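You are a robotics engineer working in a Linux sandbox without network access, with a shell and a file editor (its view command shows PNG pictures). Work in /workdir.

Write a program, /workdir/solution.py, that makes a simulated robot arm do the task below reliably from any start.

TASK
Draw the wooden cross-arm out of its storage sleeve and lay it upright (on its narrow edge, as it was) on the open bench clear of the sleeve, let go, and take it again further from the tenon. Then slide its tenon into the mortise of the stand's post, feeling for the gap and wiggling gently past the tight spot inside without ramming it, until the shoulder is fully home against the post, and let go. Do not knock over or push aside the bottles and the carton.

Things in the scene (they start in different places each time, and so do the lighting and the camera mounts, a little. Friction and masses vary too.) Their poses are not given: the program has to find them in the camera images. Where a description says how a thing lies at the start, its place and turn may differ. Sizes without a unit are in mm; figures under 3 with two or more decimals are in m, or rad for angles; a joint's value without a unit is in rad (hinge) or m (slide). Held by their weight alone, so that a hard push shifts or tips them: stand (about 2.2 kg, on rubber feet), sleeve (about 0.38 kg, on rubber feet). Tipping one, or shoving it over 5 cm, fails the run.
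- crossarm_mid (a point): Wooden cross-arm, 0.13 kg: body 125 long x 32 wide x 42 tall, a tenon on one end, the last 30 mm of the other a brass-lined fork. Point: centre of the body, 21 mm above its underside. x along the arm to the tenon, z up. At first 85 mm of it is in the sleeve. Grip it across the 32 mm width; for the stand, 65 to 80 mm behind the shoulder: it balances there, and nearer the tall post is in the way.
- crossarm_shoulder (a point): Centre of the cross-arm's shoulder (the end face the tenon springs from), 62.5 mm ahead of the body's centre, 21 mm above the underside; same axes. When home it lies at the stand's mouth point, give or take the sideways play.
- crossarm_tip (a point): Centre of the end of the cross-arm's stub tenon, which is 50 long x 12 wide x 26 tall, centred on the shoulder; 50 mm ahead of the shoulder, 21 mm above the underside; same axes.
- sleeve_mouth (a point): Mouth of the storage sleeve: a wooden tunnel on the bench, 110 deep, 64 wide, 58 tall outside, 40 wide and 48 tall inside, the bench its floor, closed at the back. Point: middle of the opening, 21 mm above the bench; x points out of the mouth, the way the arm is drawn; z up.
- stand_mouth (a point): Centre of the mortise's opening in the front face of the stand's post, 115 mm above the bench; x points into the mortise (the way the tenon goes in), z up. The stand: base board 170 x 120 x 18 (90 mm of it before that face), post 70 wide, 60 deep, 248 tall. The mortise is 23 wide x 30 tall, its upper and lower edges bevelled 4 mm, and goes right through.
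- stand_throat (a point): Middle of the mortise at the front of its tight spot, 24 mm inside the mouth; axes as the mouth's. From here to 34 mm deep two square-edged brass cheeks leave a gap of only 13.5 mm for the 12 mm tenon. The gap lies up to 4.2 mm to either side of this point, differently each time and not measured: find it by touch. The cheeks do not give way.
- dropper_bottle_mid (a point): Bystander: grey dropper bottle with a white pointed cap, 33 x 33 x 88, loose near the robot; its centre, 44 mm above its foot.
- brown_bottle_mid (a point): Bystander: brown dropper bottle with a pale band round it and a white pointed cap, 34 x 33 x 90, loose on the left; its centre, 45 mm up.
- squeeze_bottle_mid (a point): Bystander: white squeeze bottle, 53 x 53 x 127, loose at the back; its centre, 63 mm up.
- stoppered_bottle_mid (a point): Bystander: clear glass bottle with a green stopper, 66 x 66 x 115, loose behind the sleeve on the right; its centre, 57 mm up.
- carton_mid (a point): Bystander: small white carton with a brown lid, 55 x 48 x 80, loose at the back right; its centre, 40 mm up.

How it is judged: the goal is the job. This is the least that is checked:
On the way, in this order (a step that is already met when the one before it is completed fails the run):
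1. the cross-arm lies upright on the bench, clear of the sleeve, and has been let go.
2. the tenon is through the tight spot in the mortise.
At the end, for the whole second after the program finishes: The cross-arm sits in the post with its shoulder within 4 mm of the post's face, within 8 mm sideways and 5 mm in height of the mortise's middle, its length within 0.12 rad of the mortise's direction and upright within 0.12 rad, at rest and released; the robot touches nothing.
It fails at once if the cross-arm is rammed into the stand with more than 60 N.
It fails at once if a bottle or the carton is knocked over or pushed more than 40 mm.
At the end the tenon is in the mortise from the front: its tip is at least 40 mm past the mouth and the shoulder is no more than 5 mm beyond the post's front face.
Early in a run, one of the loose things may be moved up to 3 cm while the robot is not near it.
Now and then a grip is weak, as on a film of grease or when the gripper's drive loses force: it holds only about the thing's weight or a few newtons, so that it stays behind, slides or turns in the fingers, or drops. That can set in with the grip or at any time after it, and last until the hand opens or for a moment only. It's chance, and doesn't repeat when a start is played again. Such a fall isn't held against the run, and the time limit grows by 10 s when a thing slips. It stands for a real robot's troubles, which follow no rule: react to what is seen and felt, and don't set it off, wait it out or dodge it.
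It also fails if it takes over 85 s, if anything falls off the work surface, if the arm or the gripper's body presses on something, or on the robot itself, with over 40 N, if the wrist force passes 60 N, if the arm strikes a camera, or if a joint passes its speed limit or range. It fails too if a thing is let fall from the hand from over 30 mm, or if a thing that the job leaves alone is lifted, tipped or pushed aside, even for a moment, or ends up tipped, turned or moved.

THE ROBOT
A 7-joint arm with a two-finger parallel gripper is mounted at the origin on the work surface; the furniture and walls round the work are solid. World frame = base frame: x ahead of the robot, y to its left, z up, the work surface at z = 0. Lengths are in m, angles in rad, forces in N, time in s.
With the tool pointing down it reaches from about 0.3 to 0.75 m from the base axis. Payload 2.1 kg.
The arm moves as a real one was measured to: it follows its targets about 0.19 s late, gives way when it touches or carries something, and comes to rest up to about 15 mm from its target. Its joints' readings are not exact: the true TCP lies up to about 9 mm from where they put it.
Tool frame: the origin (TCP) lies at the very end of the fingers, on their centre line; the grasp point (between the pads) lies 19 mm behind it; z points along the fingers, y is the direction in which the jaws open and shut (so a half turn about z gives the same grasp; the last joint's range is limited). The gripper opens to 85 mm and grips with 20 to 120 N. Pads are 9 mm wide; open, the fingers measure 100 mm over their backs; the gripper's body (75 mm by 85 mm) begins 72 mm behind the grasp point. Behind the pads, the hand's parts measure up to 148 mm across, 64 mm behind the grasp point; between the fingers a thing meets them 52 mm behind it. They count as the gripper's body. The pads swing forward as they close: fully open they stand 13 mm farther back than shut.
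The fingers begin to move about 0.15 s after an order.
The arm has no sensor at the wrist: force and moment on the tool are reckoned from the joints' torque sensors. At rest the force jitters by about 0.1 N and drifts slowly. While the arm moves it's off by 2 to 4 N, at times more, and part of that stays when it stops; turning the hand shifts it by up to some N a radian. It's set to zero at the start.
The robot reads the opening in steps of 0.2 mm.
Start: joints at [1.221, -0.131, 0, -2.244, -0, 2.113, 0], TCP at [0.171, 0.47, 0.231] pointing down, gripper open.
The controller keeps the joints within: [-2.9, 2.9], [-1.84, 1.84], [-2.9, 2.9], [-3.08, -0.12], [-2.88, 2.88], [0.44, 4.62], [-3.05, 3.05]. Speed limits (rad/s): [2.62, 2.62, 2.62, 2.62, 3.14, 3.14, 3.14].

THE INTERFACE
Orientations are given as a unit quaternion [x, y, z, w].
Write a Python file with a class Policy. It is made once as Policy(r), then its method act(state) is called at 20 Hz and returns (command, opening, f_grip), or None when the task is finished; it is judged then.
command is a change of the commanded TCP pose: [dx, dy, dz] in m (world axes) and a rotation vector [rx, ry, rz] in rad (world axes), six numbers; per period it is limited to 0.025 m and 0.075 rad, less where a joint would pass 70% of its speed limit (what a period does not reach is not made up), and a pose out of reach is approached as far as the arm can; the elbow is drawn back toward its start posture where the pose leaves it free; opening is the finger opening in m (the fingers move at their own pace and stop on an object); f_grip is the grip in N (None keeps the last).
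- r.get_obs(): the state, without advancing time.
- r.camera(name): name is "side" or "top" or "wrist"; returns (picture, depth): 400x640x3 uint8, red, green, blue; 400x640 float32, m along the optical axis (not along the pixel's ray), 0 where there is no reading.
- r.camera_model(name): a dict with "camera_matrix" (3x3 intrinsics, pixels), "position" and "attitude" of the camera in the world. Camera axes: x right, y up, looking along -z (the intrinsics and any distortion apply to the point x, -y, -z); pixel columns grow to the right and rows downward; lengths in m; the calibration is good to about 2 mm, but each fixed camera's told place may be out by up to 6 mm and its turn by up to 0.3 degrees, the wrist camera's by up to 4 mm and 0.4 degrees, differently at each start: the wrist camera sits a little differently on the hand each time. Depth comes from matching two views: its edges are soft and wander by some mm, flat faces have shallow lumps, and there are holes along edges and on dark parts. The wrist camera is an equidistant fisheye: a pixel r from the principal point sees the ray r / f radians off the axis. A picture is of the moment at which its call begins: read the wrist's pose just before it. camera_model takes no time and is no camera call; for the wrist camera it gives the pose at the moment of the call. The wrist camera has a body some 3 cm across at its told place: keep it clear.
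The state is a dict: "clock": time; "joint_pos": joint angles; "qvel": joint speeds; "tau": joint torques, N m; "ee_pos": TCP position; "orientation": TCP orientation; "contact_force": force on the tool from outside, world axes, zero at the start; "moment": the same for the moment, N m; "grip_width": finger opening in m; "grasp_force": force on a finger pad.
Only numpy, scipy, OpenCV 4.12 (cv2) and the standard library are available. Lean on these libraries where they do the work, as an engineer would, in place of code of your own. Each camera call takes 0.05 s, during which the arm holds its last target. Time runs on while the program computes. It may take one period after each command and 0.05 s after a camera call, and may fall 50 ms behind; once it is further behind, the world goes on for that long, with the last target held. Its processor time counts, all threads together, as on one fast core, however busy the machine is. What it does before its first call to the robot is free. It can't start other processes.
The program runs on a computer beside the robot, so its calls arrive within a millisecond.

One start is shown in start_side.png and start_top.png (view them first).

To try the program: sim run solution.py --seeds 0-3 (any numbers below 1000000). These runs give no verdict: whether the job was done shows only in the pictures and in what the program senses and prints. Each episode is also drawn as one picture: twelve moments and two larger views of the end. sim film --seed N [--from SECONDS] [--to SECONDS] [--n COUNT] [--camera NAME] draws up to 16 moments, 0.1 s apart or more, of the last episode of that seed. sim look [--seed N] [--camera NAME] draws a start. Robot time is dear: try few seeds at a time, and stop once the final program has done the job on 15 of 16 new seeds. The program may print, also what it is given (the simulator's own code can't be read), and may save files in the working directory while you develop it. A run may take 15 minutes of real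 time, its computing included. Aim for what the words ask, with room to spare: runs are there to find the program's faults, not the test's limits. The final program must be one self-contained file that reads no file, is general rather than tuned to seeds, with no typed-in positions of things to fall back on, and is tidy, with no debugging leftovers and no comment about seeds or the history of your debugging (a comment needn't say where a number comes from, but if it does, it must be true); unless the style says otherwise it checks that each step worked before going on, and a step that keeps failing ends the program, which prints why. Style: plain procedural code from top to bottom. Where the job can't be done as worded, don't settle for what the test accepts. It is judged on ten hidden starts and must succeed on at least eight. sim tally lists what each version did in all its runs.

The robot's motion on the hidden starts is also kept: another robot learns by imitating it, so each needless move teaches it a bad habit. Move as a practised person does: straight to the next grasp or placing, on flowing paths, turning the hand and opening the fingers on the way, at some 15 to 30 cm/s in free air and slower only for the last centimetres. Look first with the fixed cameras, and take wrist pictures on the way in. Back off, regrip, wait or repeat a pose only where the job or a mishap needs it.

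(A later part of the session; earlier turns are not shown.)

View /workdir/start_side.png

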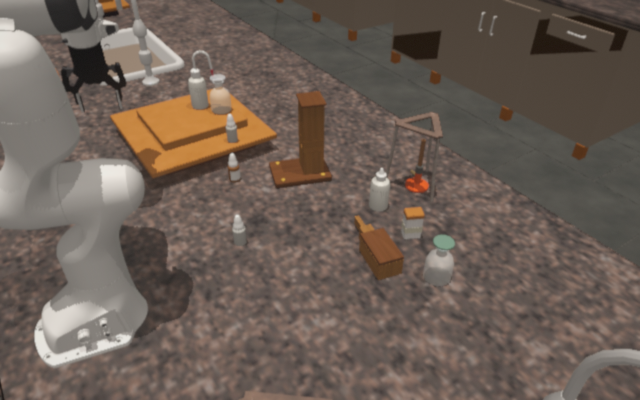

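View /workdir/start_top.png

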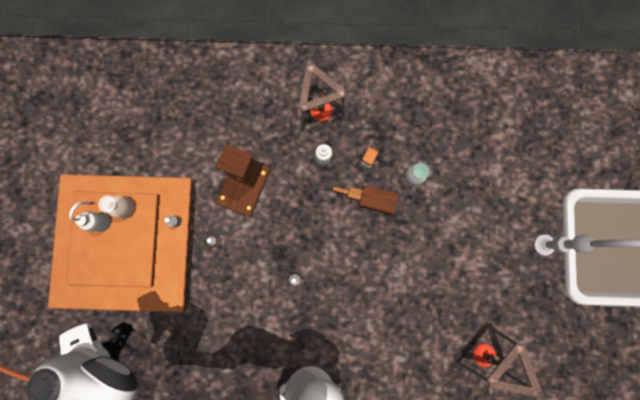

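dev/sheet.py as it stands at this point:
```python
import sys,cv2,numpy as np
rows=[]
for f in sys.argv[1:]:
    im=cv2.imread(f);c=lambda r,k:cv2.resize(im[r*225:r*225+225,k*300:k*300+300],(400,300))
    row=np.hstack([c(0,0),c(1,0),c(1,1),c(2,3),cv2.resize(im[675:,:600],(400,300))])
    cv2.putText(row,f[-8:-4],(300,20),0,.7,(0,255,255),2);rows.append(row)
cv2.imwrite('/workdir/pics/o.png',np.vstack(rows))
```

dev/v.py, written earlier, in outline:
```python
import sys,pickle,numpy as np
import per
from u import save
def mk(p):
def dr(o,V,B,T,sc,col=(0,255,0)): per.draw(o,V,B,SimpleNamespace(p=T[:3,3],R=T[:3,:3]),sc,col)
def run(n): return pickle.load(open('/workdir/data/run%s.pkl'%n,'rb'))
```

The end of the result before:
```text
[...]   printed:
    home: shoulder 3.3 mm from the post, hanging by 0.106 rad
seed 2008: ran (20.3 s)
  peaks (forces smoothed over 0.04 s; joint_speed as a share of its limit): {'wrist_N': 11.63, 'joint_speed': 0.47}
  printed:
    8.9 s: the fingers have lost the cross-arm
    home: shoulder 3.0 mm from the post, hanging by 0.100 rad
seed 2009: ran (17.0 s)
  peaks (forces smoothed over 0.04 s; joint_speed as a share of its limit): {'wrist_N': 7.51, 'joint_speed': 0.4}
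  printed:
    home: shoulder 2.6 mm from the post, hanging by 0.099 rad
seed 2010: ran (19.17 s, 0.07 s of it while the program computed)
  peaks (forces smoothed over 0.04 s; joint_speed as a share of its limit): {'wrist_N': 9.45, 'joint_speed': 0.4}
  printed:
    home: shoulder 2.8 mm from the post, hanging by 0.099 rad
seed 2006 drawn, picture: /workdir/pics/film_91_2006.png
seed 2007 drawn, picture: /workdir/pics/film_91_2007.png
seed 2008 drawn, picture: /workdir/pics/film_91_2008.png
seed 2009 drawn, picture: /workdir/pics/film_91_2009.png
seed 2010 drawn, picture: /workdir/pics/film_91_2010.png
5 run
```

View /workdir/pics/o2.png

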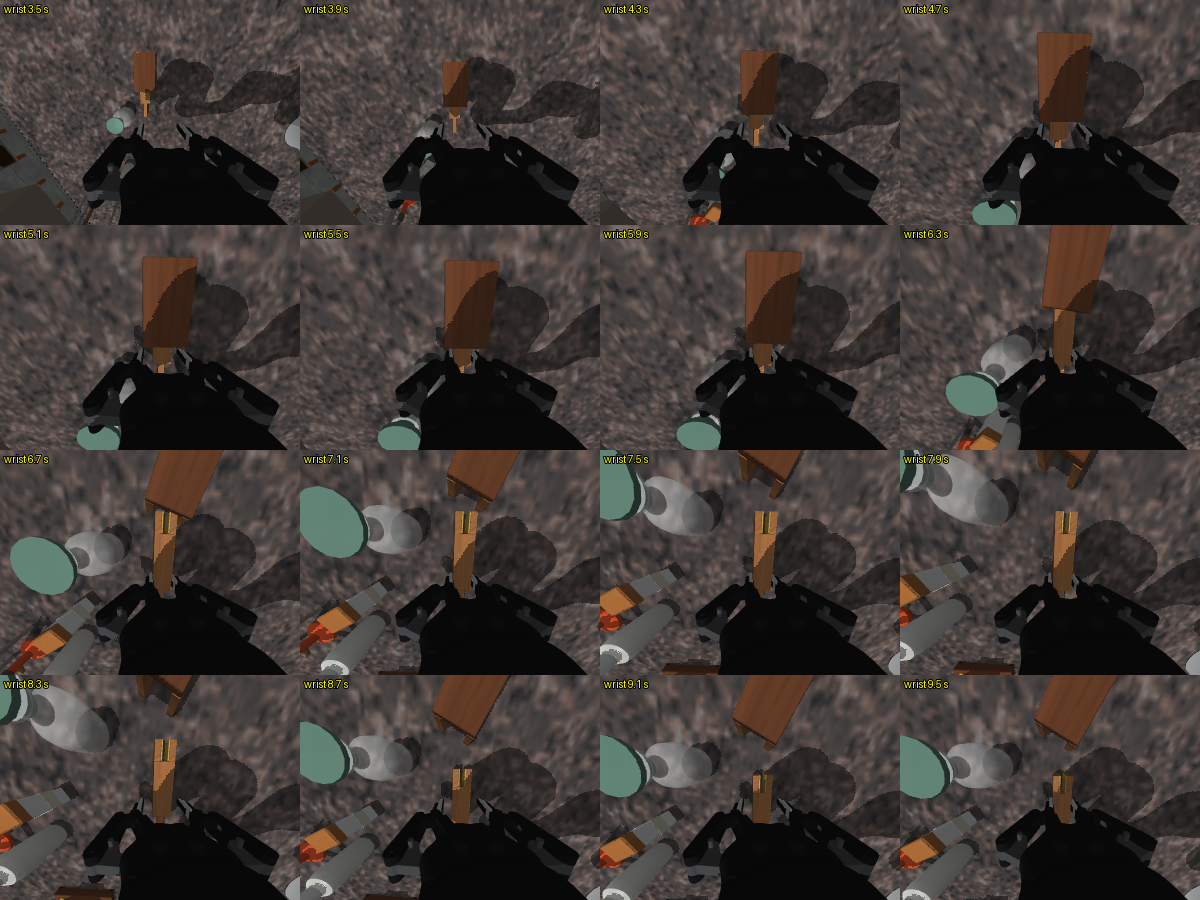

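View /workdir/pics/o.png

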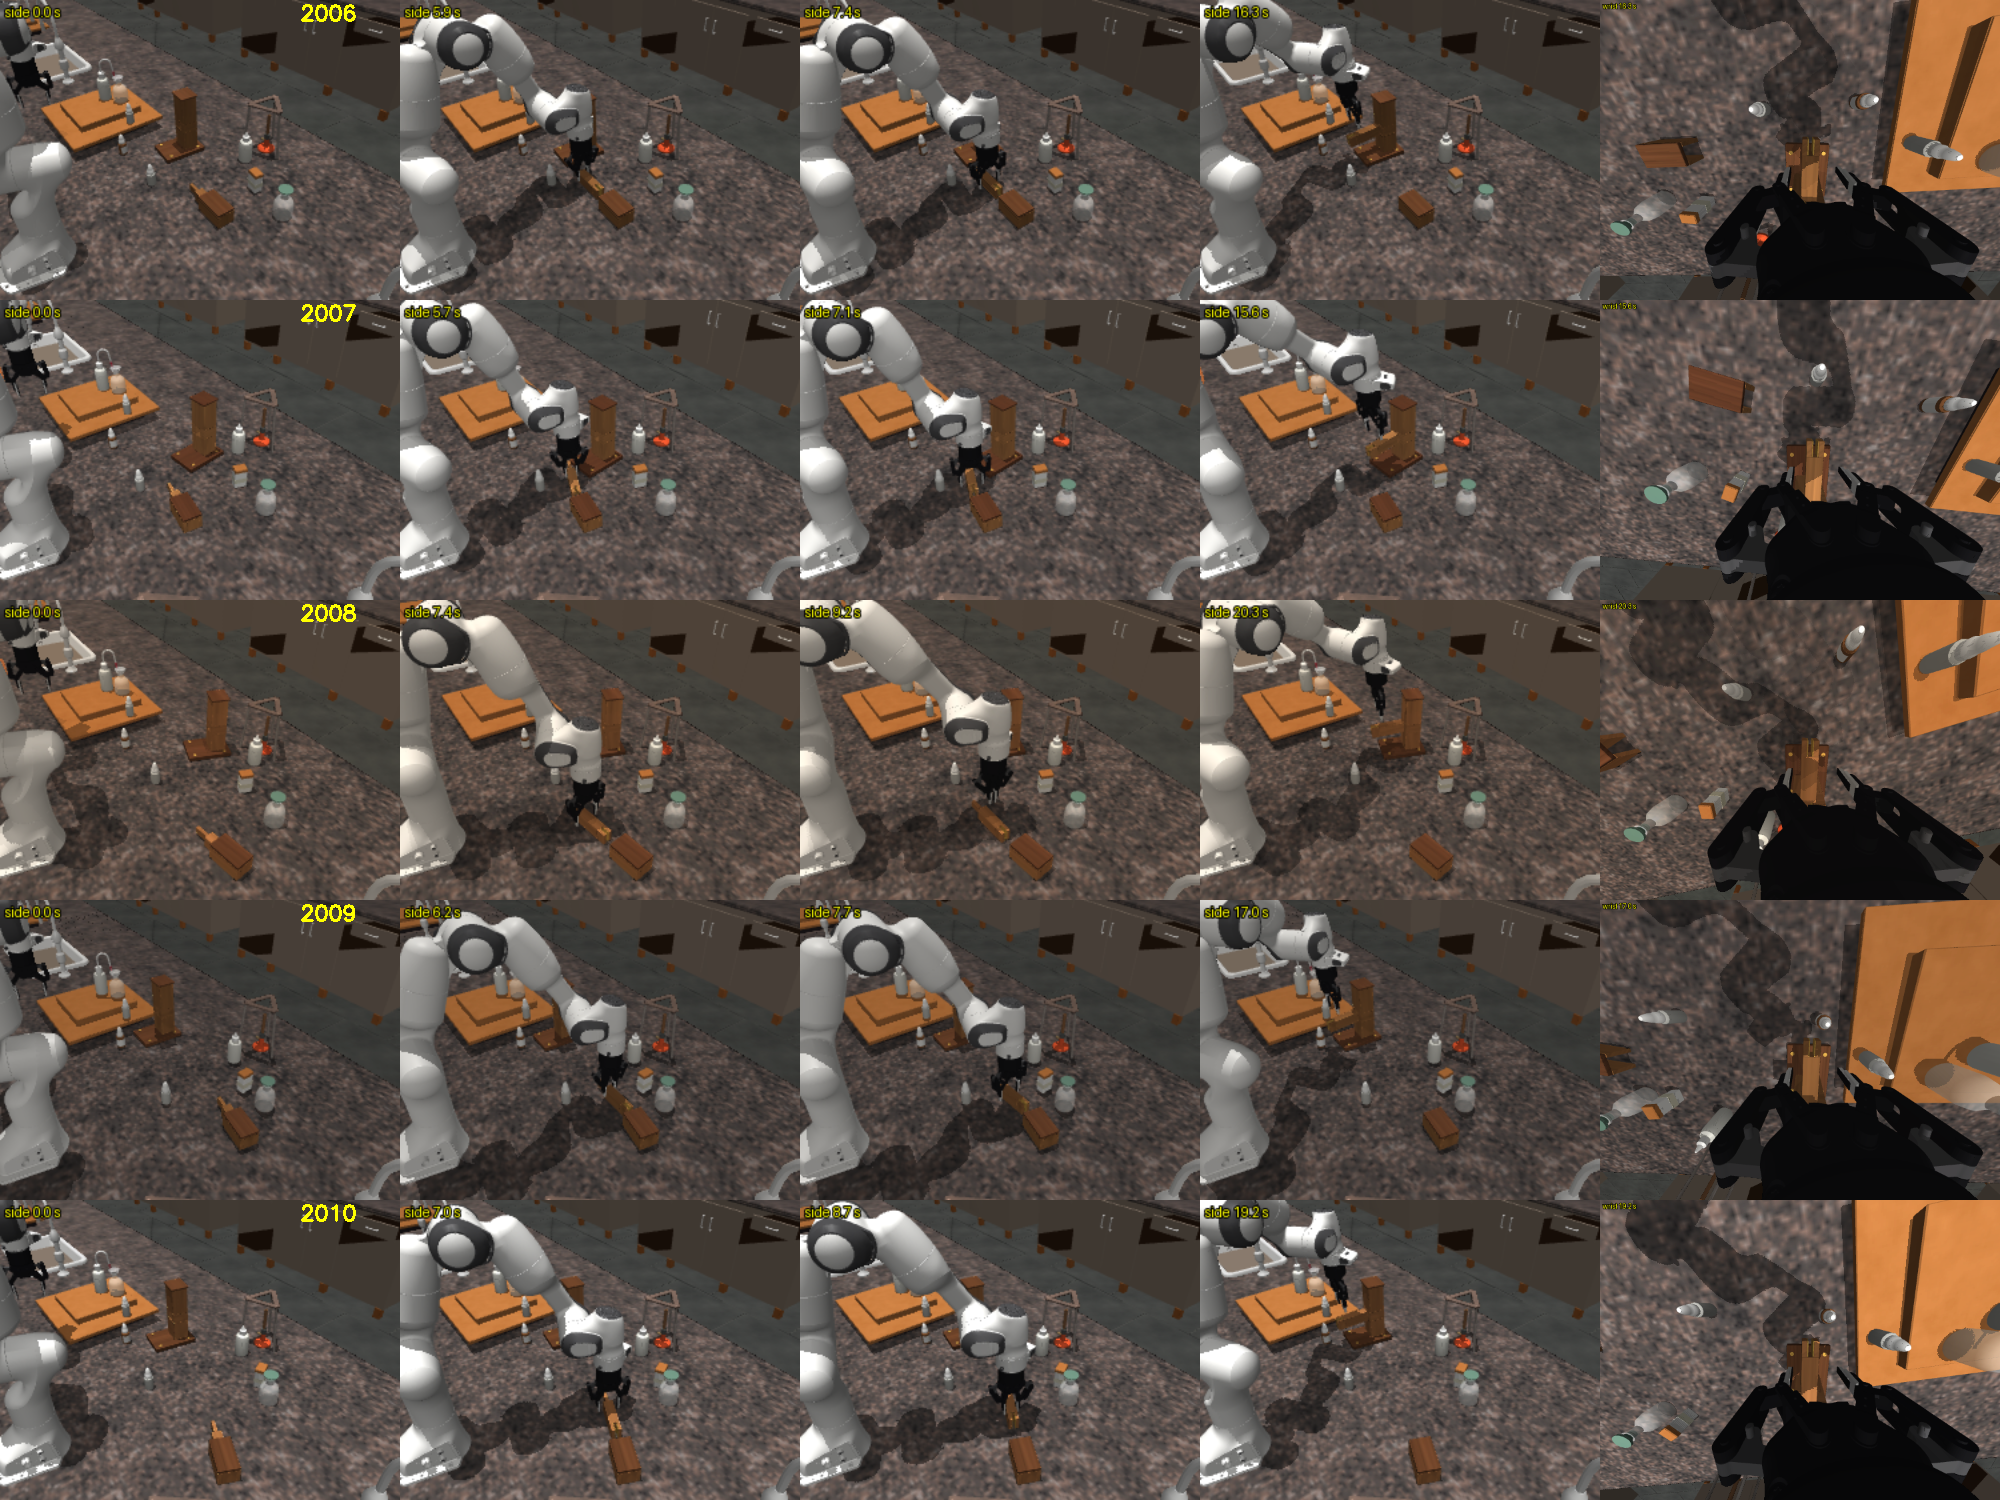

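```bash
cd /workdir && sim film --seed 2004 --from 4.2 --to 7.2 --n 16 --camera side | tee dev/p.log; python3 - <<'P'
import cv2,re,numpy as np
im=cv2.imread(re.search(r'/workdir\S+',open('/workdir/dev/p.log').read()).group(0))
c=[cv2.resize(im[r*225+55:r*225+135,k*300+165:k*300+245],None,fx=4,fy=4,interpolation=cv2.INTER_CUBIC) for r in range(4) for k in range(4)]
cv2.imwrite('/workdir/pics/o2.png',np.vstack([np.hstack([cv2.resize(im[r*225+105:r*225+185,k*300+165:k*300+245],None,fx=4,fy=4,interpolation=cv2.INTER_CUBIC) for k in range(4)]) for r in range(4)]))
P
sim run solution.py --seeds 2011-2015 | tee dev/final3.log; python3 dev/sheet.py $(grep -o '/workdir/pics/film[^ ]*' dev/final3.log)
```

View /workdir/pics/o2.png

View /workdir/pics/o.png

```text
picture: /workdir/pics/part_9_2004.png
seed 2011: ran (17.27 s, 0.07 s of it while the program computed)
  peaks (forces smoothed over 0.04 s; joint_speed as a share of its limit): {'wrist_N': 7.2, 'joint_speed': 0.44}
  printed:
    home: shoulder 2.9 mm from the post, hanging by 0.101 rad
seed 2012: ran (15.4 s)
  peaks (forces smoothed over 0.04 s; joint_speed as a share of its limit): {'wrist_N': 8.63, 'joint_speed': 0.45}
  printed:
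    home: shoulder 2.4 mm from the post, hanging by 0.100 rad
seed 2013: ran (16.15 s)
  peaks (forces smoothed over 0.04 s; joint_speed as a share of its limit): {'wrist_N': 7.89, 'joint_speed': 0.46}
  printed:
    home: shoulder 2.9 mm from the post, hanging by 0.106 rad
seed 2014: ran (19.21 s, 0.11 s of it while the program computed)
  peaks (forces smoothed over 0.04 s; joint_speed as a share of its limit): {'wrist_N': 9.29, 'joint_speed': 0.46}
  printed:
    home: shoulder 2.7 mm from the post, hanging by 0.098 rad
seed 2015: ran (17.45 s)
  peaks (forces smoothed over 0.04 s; joint_speed as a share of its limit): {'wrist_N': 8.35, 'joint_speed': 0.46}
  printed:
    home: shoulder 2.8 mm from the post, hanging by 0.101 rad
seed 2011 drawn, picture: /workdir/pics/film_96_2011.png
seed 2012 drawn, picture: /workdir/pics/film_96_2012.png
seed 2013 drawn, picture: /workdir/pics/film_96_2013.png
seed 2014 drawn, picture: /workdir/pics/film_96_2014.png
seed 2015 drawn, picture: /workdir/pics/film_96_2015.png
5 run
```

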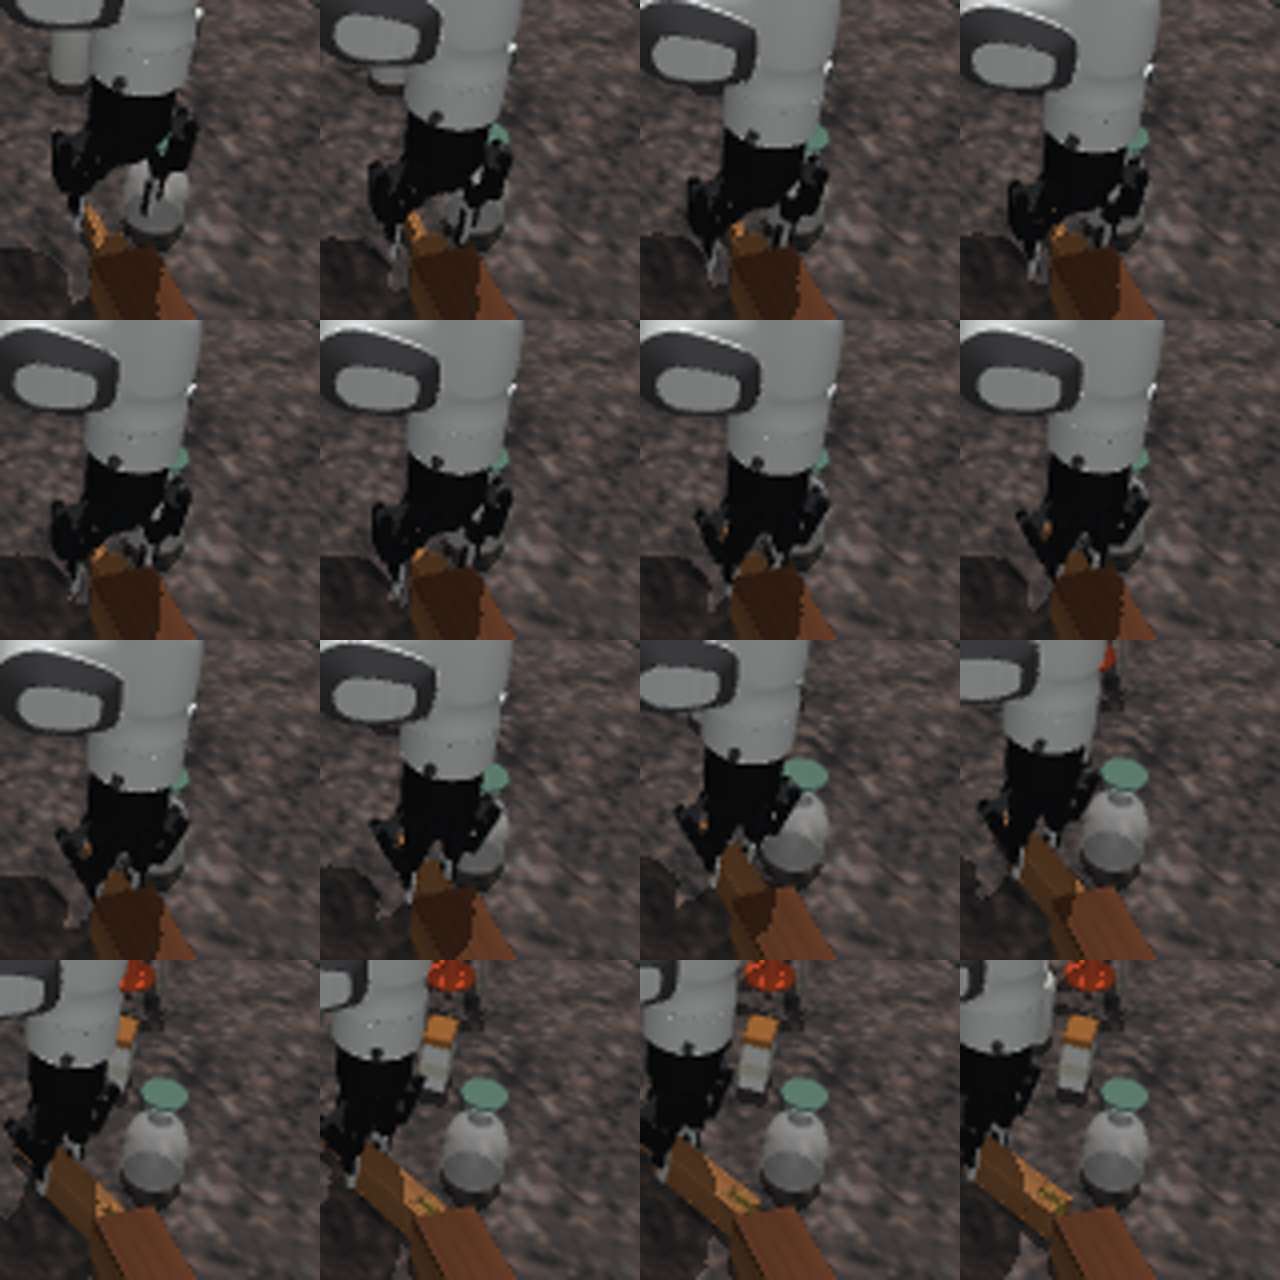

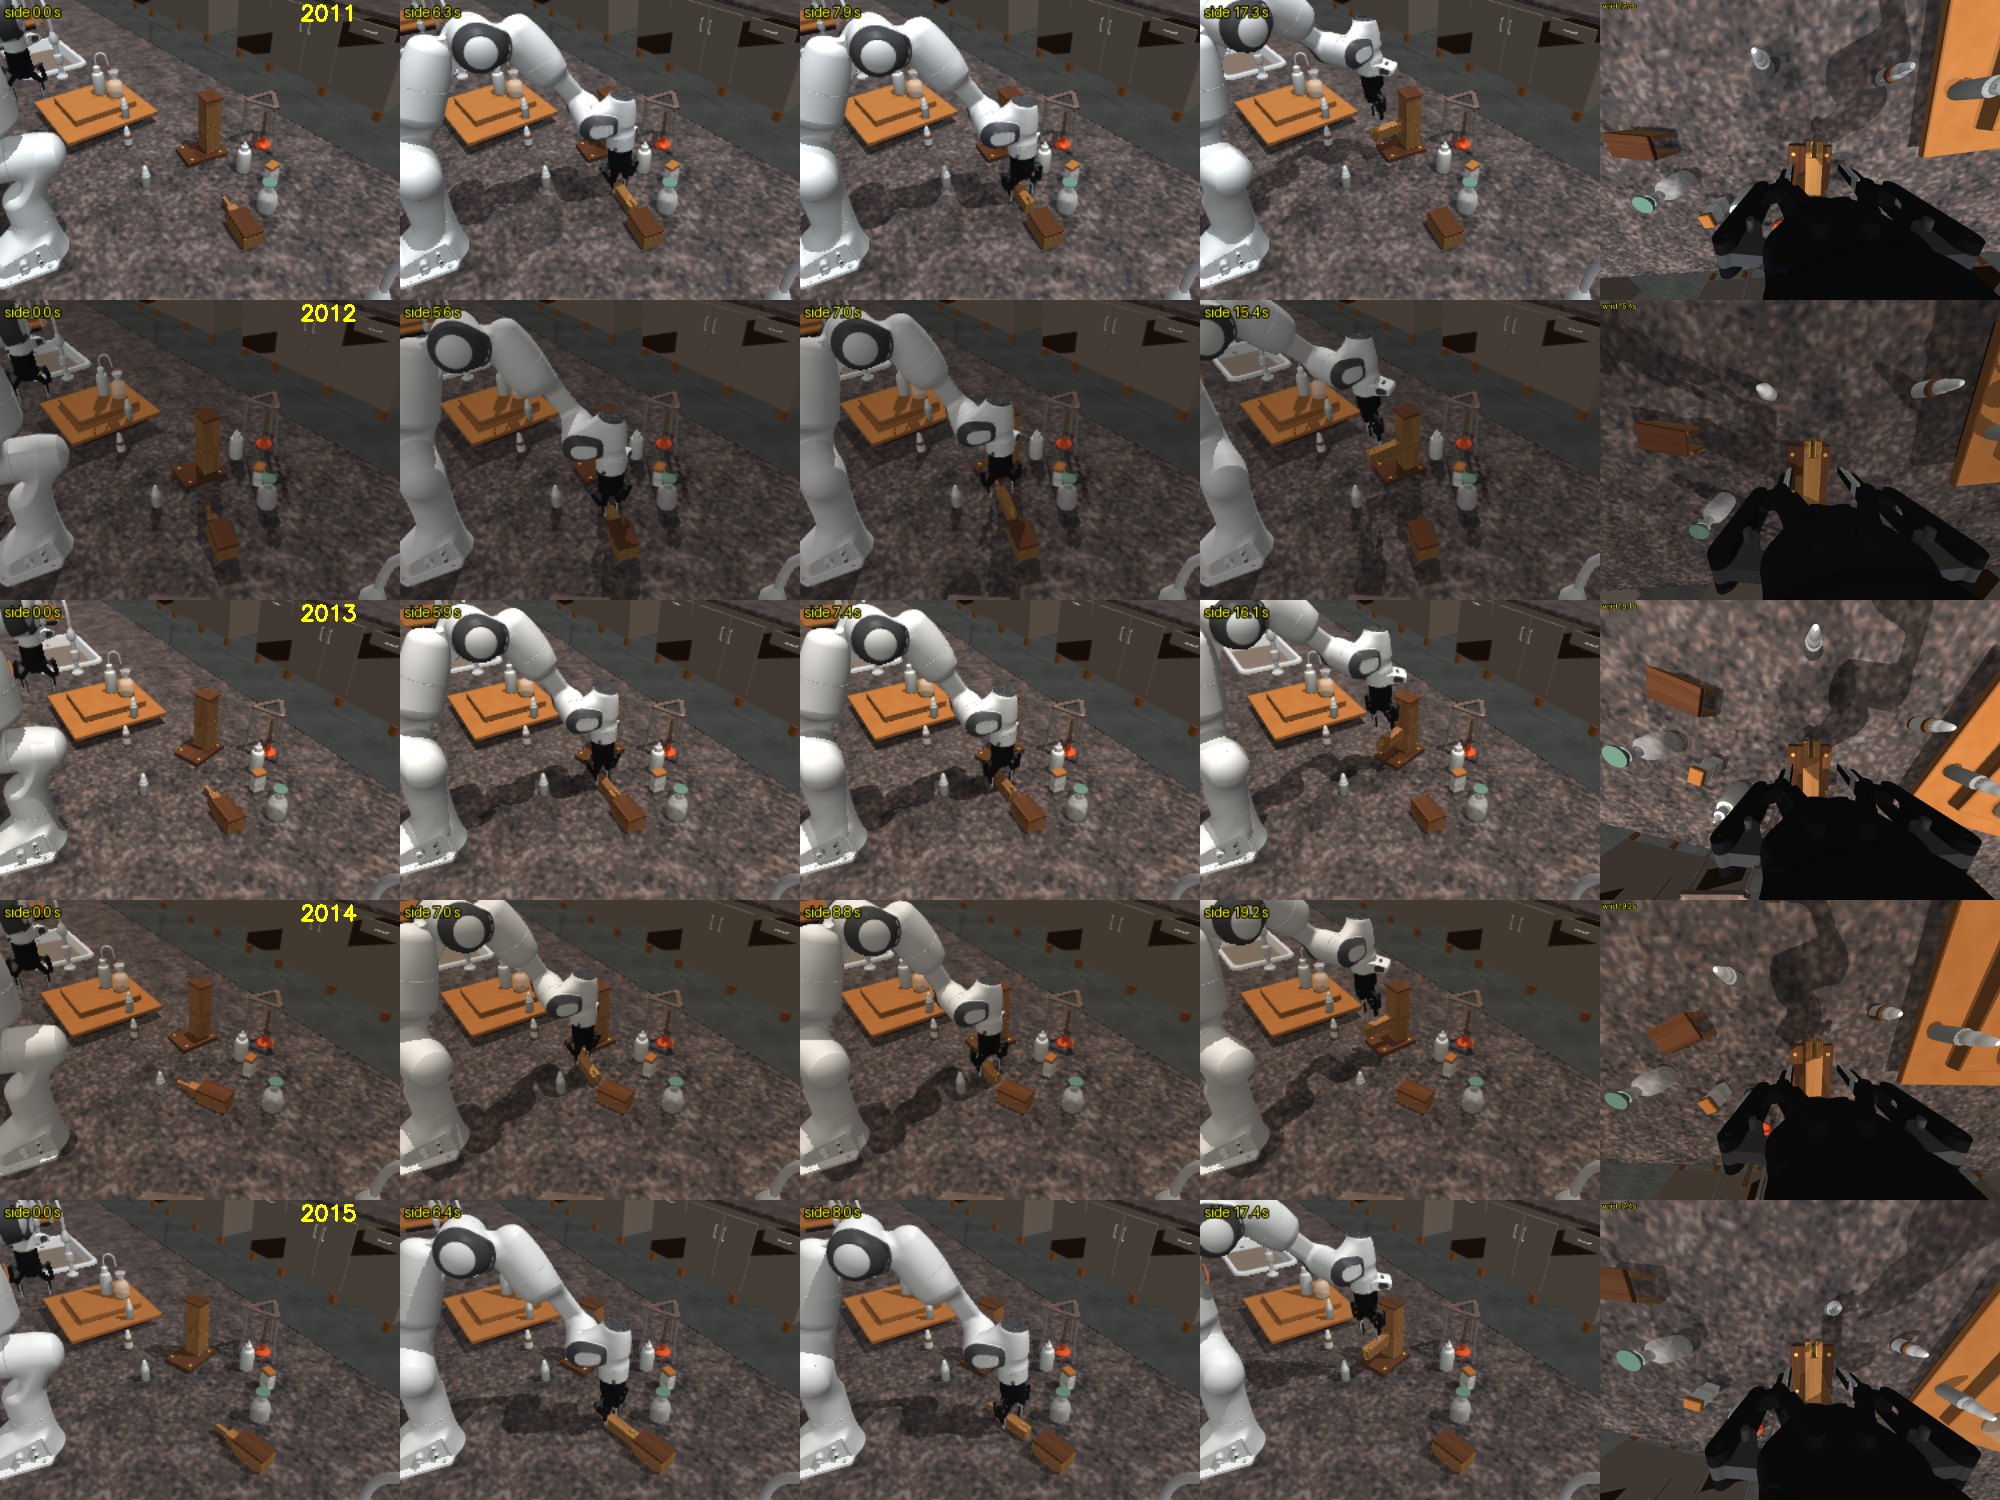

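```bash
cd /workdir && md5sum solution.py; wc -l solution.py; sim tally | tail -15
```

```text
549eb215b76a0337e28ae93e58668595  solution.py
1027 solution.py
versions 1-7: 30 runs
version 8, dev/run.py: 4 runs, on seeds 1,5-6,14; peak wrist force 7 N, highest fall 0 mm, largest shift of a thing to be left alone 0 mm
version 9, dev/run.py: 6 runs, on seeds 1,7-8,10-11,13; peak wrist force 11 N, highest fall 0 mm, largest shift of a thing to be left alone 0 mm
version 10, dev/run.py: 6 runs, on seeds 1,7,9,12,14-15; peak wrist force 11 N, highest fall 0 mm, largest shift of a thing to be left alone 0 mm
version 11, dev/run.py: 6 runs, on seeds 0,2-5,8; peak wrist force 9 N, highest fall 52 mm, largest shift of a thing to be left alone 0 mm
version 12, dev/run.py: 4 runs, on seeds 1,3-4,12; peak wrist force 10 N, highest fall 78 mm, largest shift of a thing to be left alone 5 mm
version 13, dev/run.py: 2 runs, on seeds 3-4; peak wrist force 10 N, highest fall 52 mm, largest shift of a thing to be left alone 0 mm
version 14, dev/run.py: 2 runs, on seeds 3-4; peak wrist force 11 N, highest fall 52 mm, largest shift of a thing to be left alone 0 mm
version 15, dev/run.py: 2 runs, on seeds 5-6; peak wrist force 7 N, highest fall 17 mm, largest shift of a thing to be left alone 0 mm
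version 16, solution.py: 16 runs, on seeds 1000-1015; peak wrist force 13 N, highest fall 18 mm, largest shift of a thing to be left alone 0 mm
version 17, dev/run.py: 1 runs, on seeds 1011; peak wrist force 10 N, highest fall 0 mm, largest shift of a thing to be left alone 0 mm
version 18, dev/run.py: 1 runs, on seeds 1011; peak wrist force 10 N, highest fall 0 mm, largest shift of a thing to be left alone 0 mm
version 19, solution.py as it stands: 16 runs, on seeds 2000-2015; peak wrist force 12 N, highest fall 0 mm, largest shift of a thing to be left alone 3 mm
```

```bash
cd /workdir && sim film --seed 2014 --from 0 --to 19 --n 2 --camera side; python3 - <<'P'
import cv2,glob,numpy as np,re
rows=[]
for s in range(2000,2016):
    im=cv2.imread(glob.glob('/workdir/pics/film_*_%d.png'%s)[0])
    a=im[:225,:300].astype(int);b=im[450:675,900:].astype(int)
    d=np.clip(128+3*(b-a),0,255).astype('u1')[60:200,60:240]
    d=cv2.resize(d,None,fx=2.7,fy=2.7,interpolation=cv2.INTER_NEAREST);cv2.putText(d,str(s),(5,370),0,.7,(0,255,255),2);rows.append(d)
cv2.imwrite('/workdir/pics/o.png',np.vstack([np.hstack(rows[i:i+4]) for i in range(0,16,4)]))
P
```

View /workdir/pics/o.png

```text
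picture: /workdir/pics/part_10_2014.png
```

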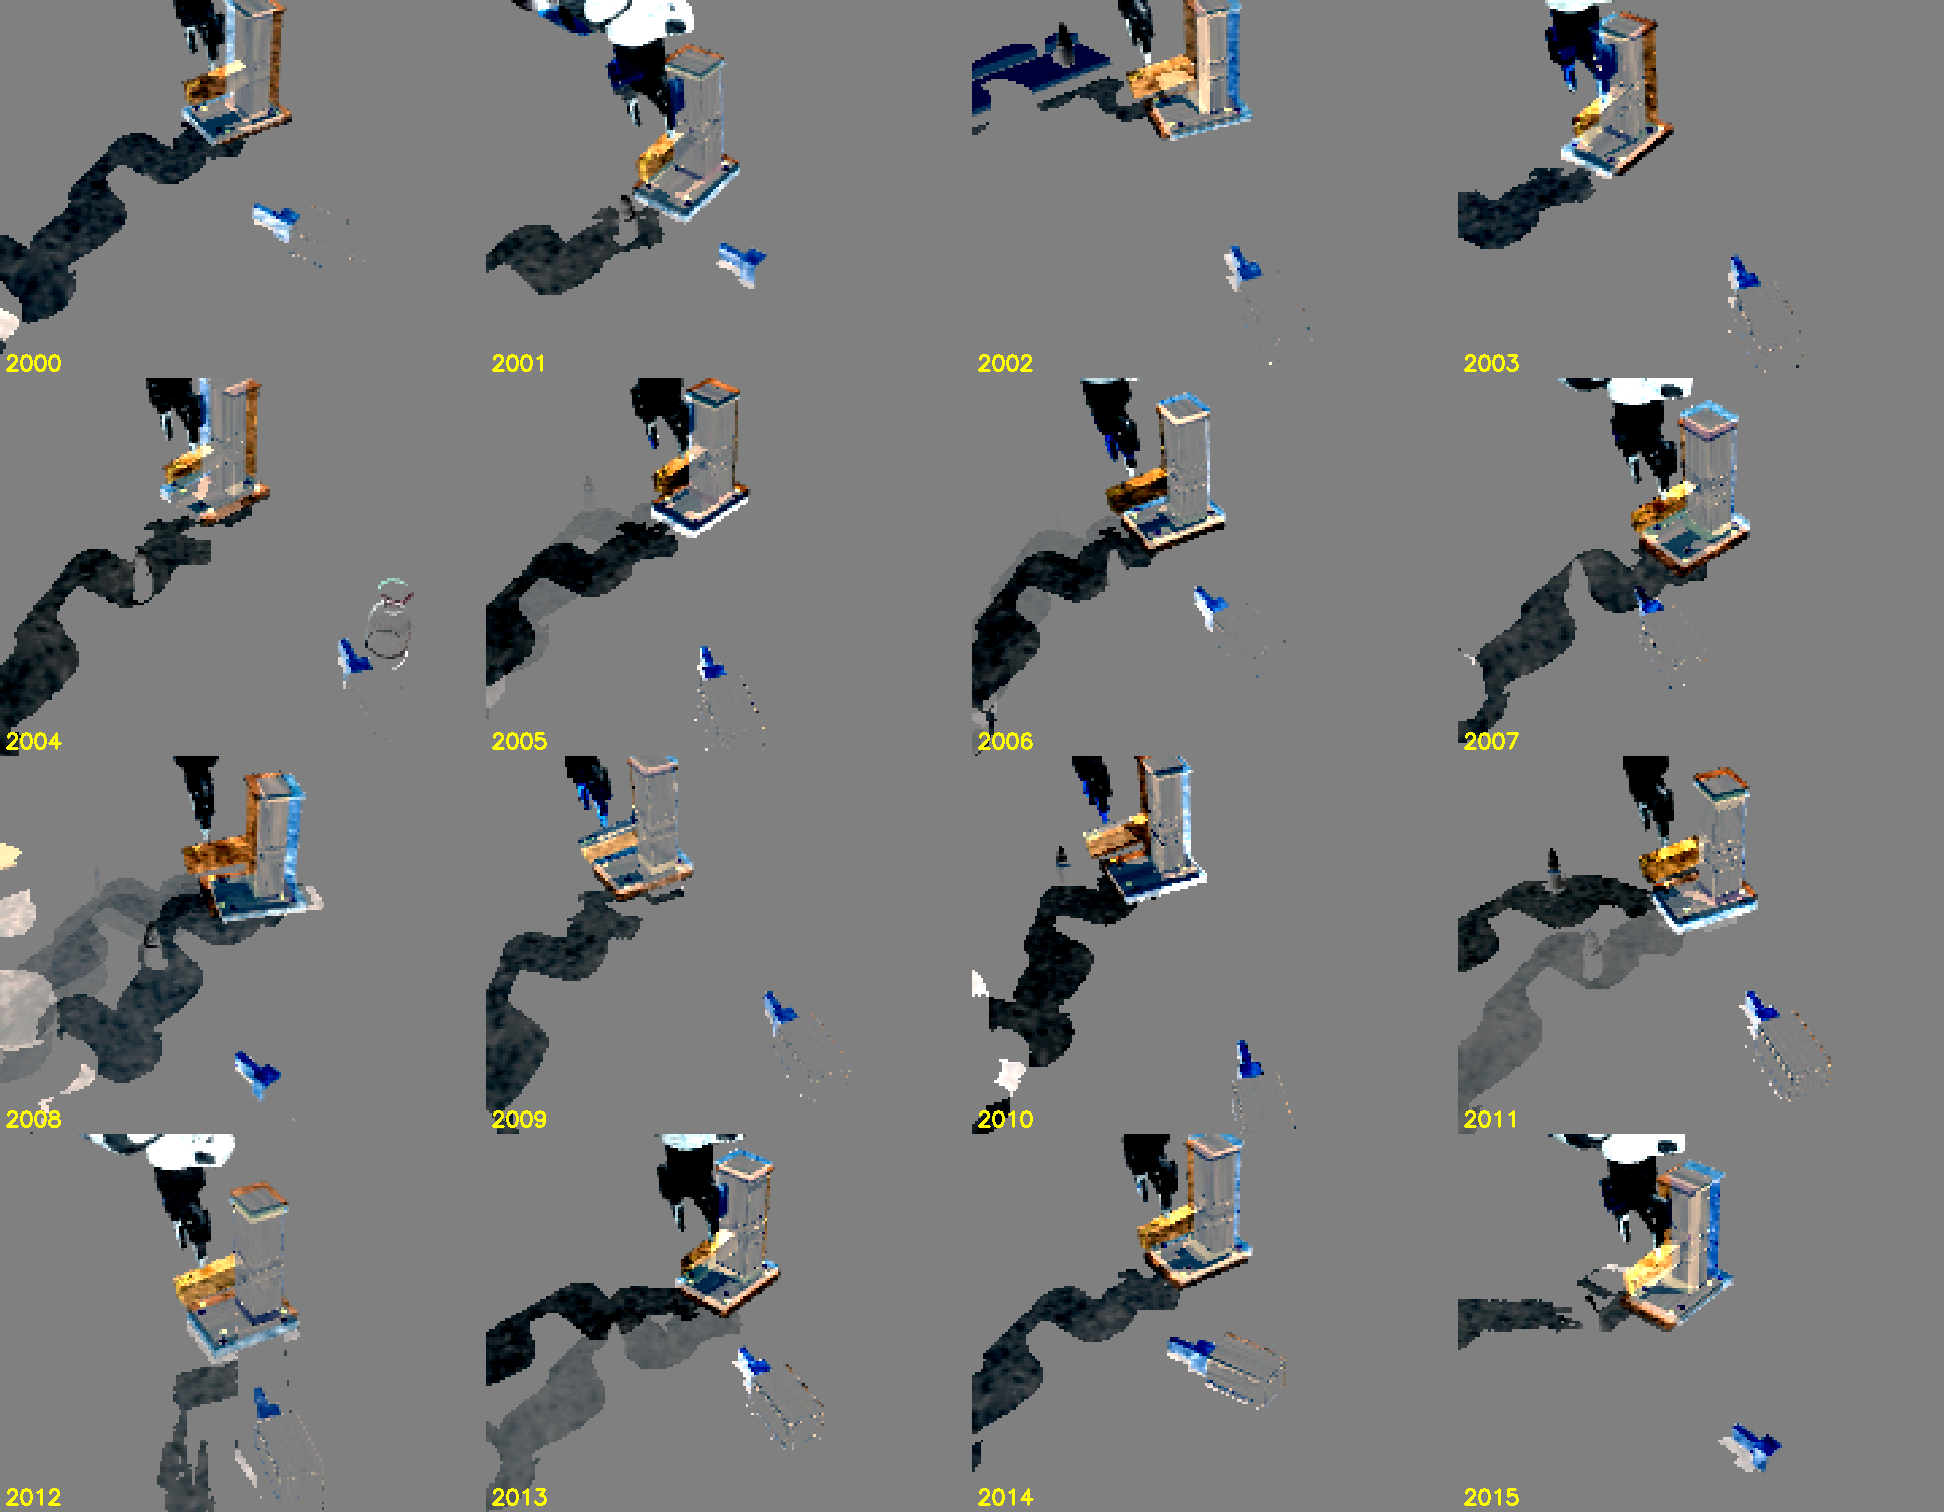

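```bash
cd /workdir && sim film --seed 2004 --from 4.0 --to 7.0 --n 16 --camera top | tee dev/p.log; sim film --seed 2004 --from 5.7 --to 7.2 --n 16 --camera wrist | tee dev/p2.log; cp $(grep -o '/workdir/pics/[^ ]*' dev/p2.log) pics/o2.png; python3 - <<'P'
import cv2,re,numpy as np,glob
im=cv2.imread('/workdir/pics/part_9_2004.png');F=cv2.imread(glob.glob('/workdir/pics/film_*_2004.png')[0])
a=F[:225,:300].astype(int)
def c(r,k):
    b=im[r*225:r*225+225,k*300:k*300+300].astype(int)
    return cv2.resize(np.clip(128+3*(b-a),0,255).astype('u1')[120:175,180:235],None,fx=6,fy=6,interpolation=cv2.INTER_NEAREST)
cv2.imwrite('/workdir/pics/o.png',np.vstack([np.hstack([c(r,k) for k in range(4)]) for r in range(4)]))
P
cd dev; python3 - <<'P'
from v import *
np.set_printoptions(precision=0)
for n in [0,1,2,7,8,9,10,1011]:
    log,pics=run(n);b=log[0]['sc']['bystanders'];b=b[(b[:,4]>0)];print(n,(b[:,:4]*1e3).round().tolist())
P
```

View /workdir/pics/o.png

View /workdir/pics/o2.png

```text
picture: /workdir/pics/part_11_2004.png
picture: /workdir/pics/part_12_2004.png
0 [[888.0, -14.0, 22.0, 105.0], [883.0, -83.0, 18.0, 90.0], [766.0, -37.0, 38.0, 124.0], [691.0, -277.0, 40.0, 125.0], [678.0, -150.0, 33.0, 92.0], [466.0, 296.0, 21.0, 90.0], [403.0, 38.0, 18.0, 90.0]]
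1 [[881.0, -86.0, 18.0, 90.0], [873.0, 2.0, 31.0, 149.0], [766.0, 3.0, 36.0, 121.0], [701.0, -122.0, 31.0, 92.0], [651.0, -317.0, 39.0, 124.0], [424.0, 309.0, 18.0, 90.0], [382.0, 14.0, 18.0, 90.0]]
2 [[880.0, -12.0, 38.0, 147.0], [838.0, 50.0, 21.0, 137.0], [794.0, -23.0, 43.0, 127.0], [698.0, -186.0, 34.0, 93.0], [677.0, -320.0, 45.0, 124.0], [438.0, 326.0, 20.0, 90.0], [410.0, 49.0, 18.0, 90.0]]
Traceback (most recent call last):
  File "<stdin>", line 4, in <module>
IndexError: index 4 is out of bounds for axis 1 with size 4
```

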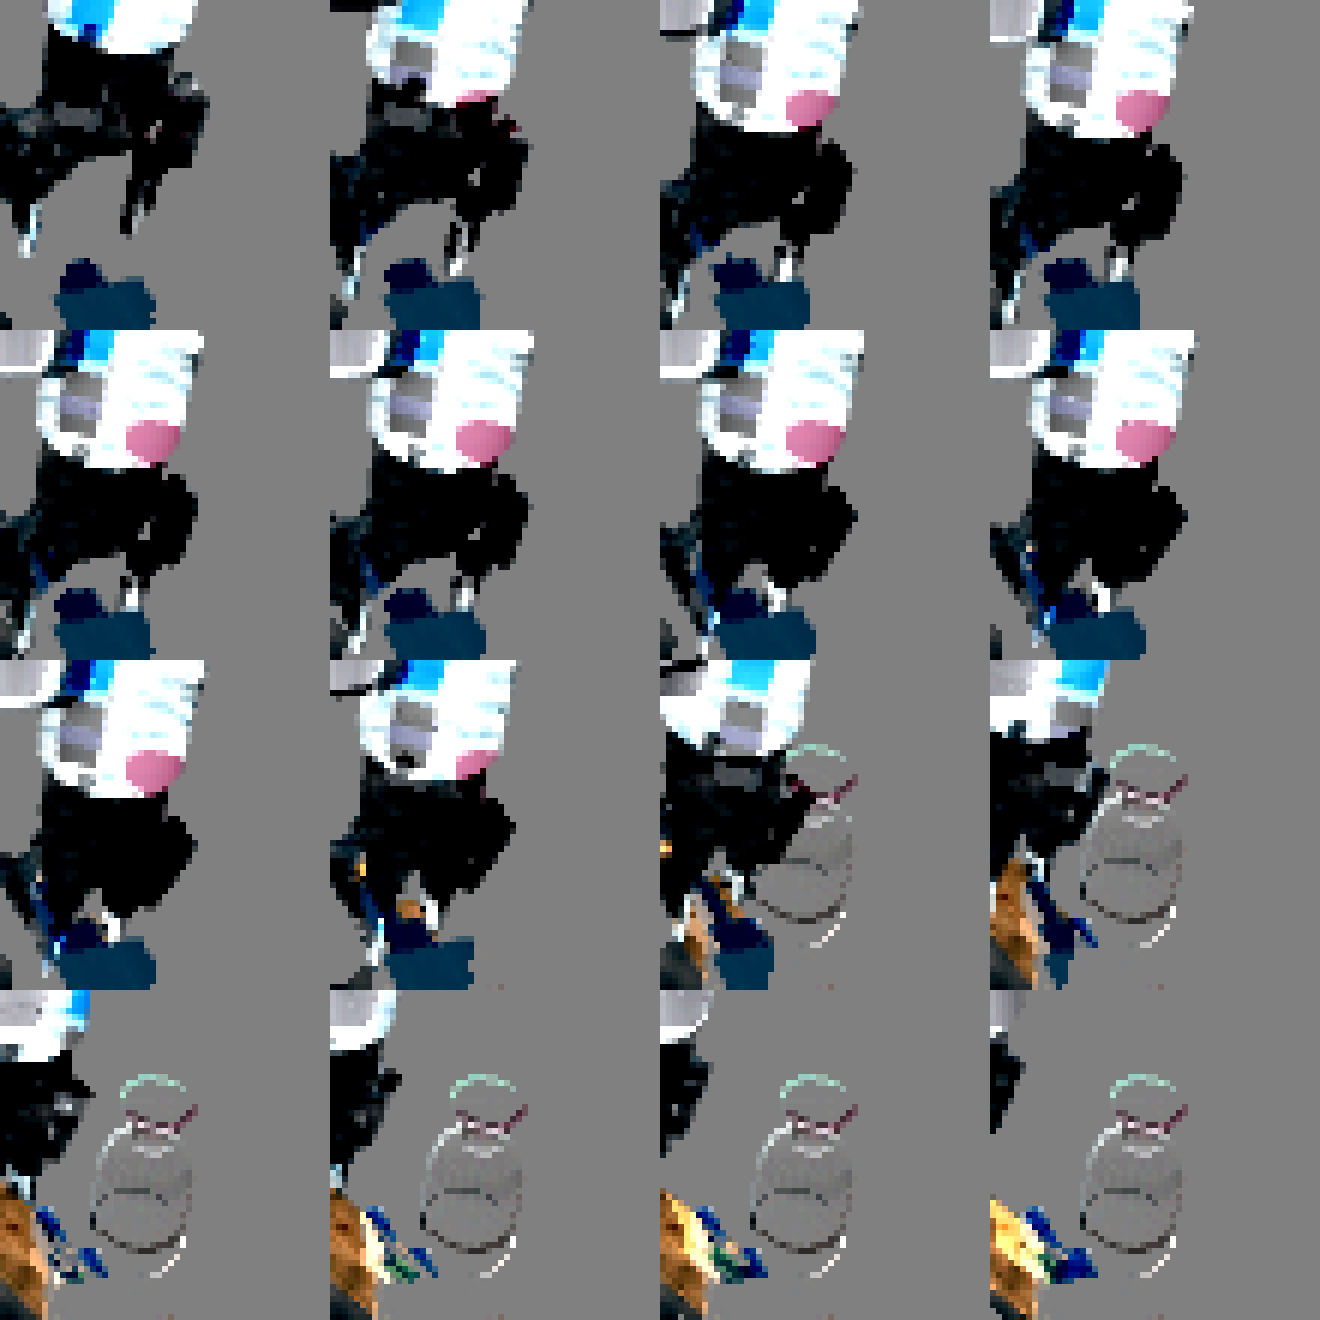

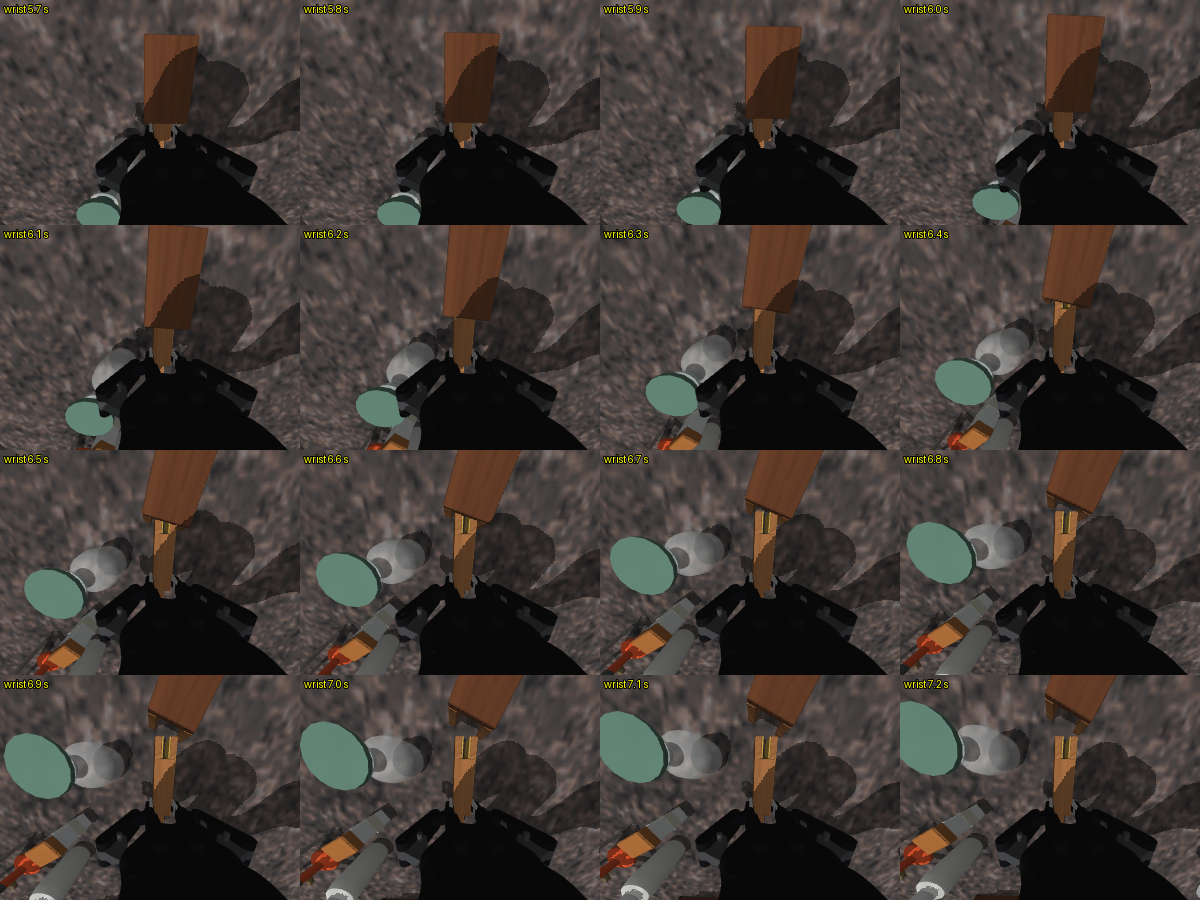

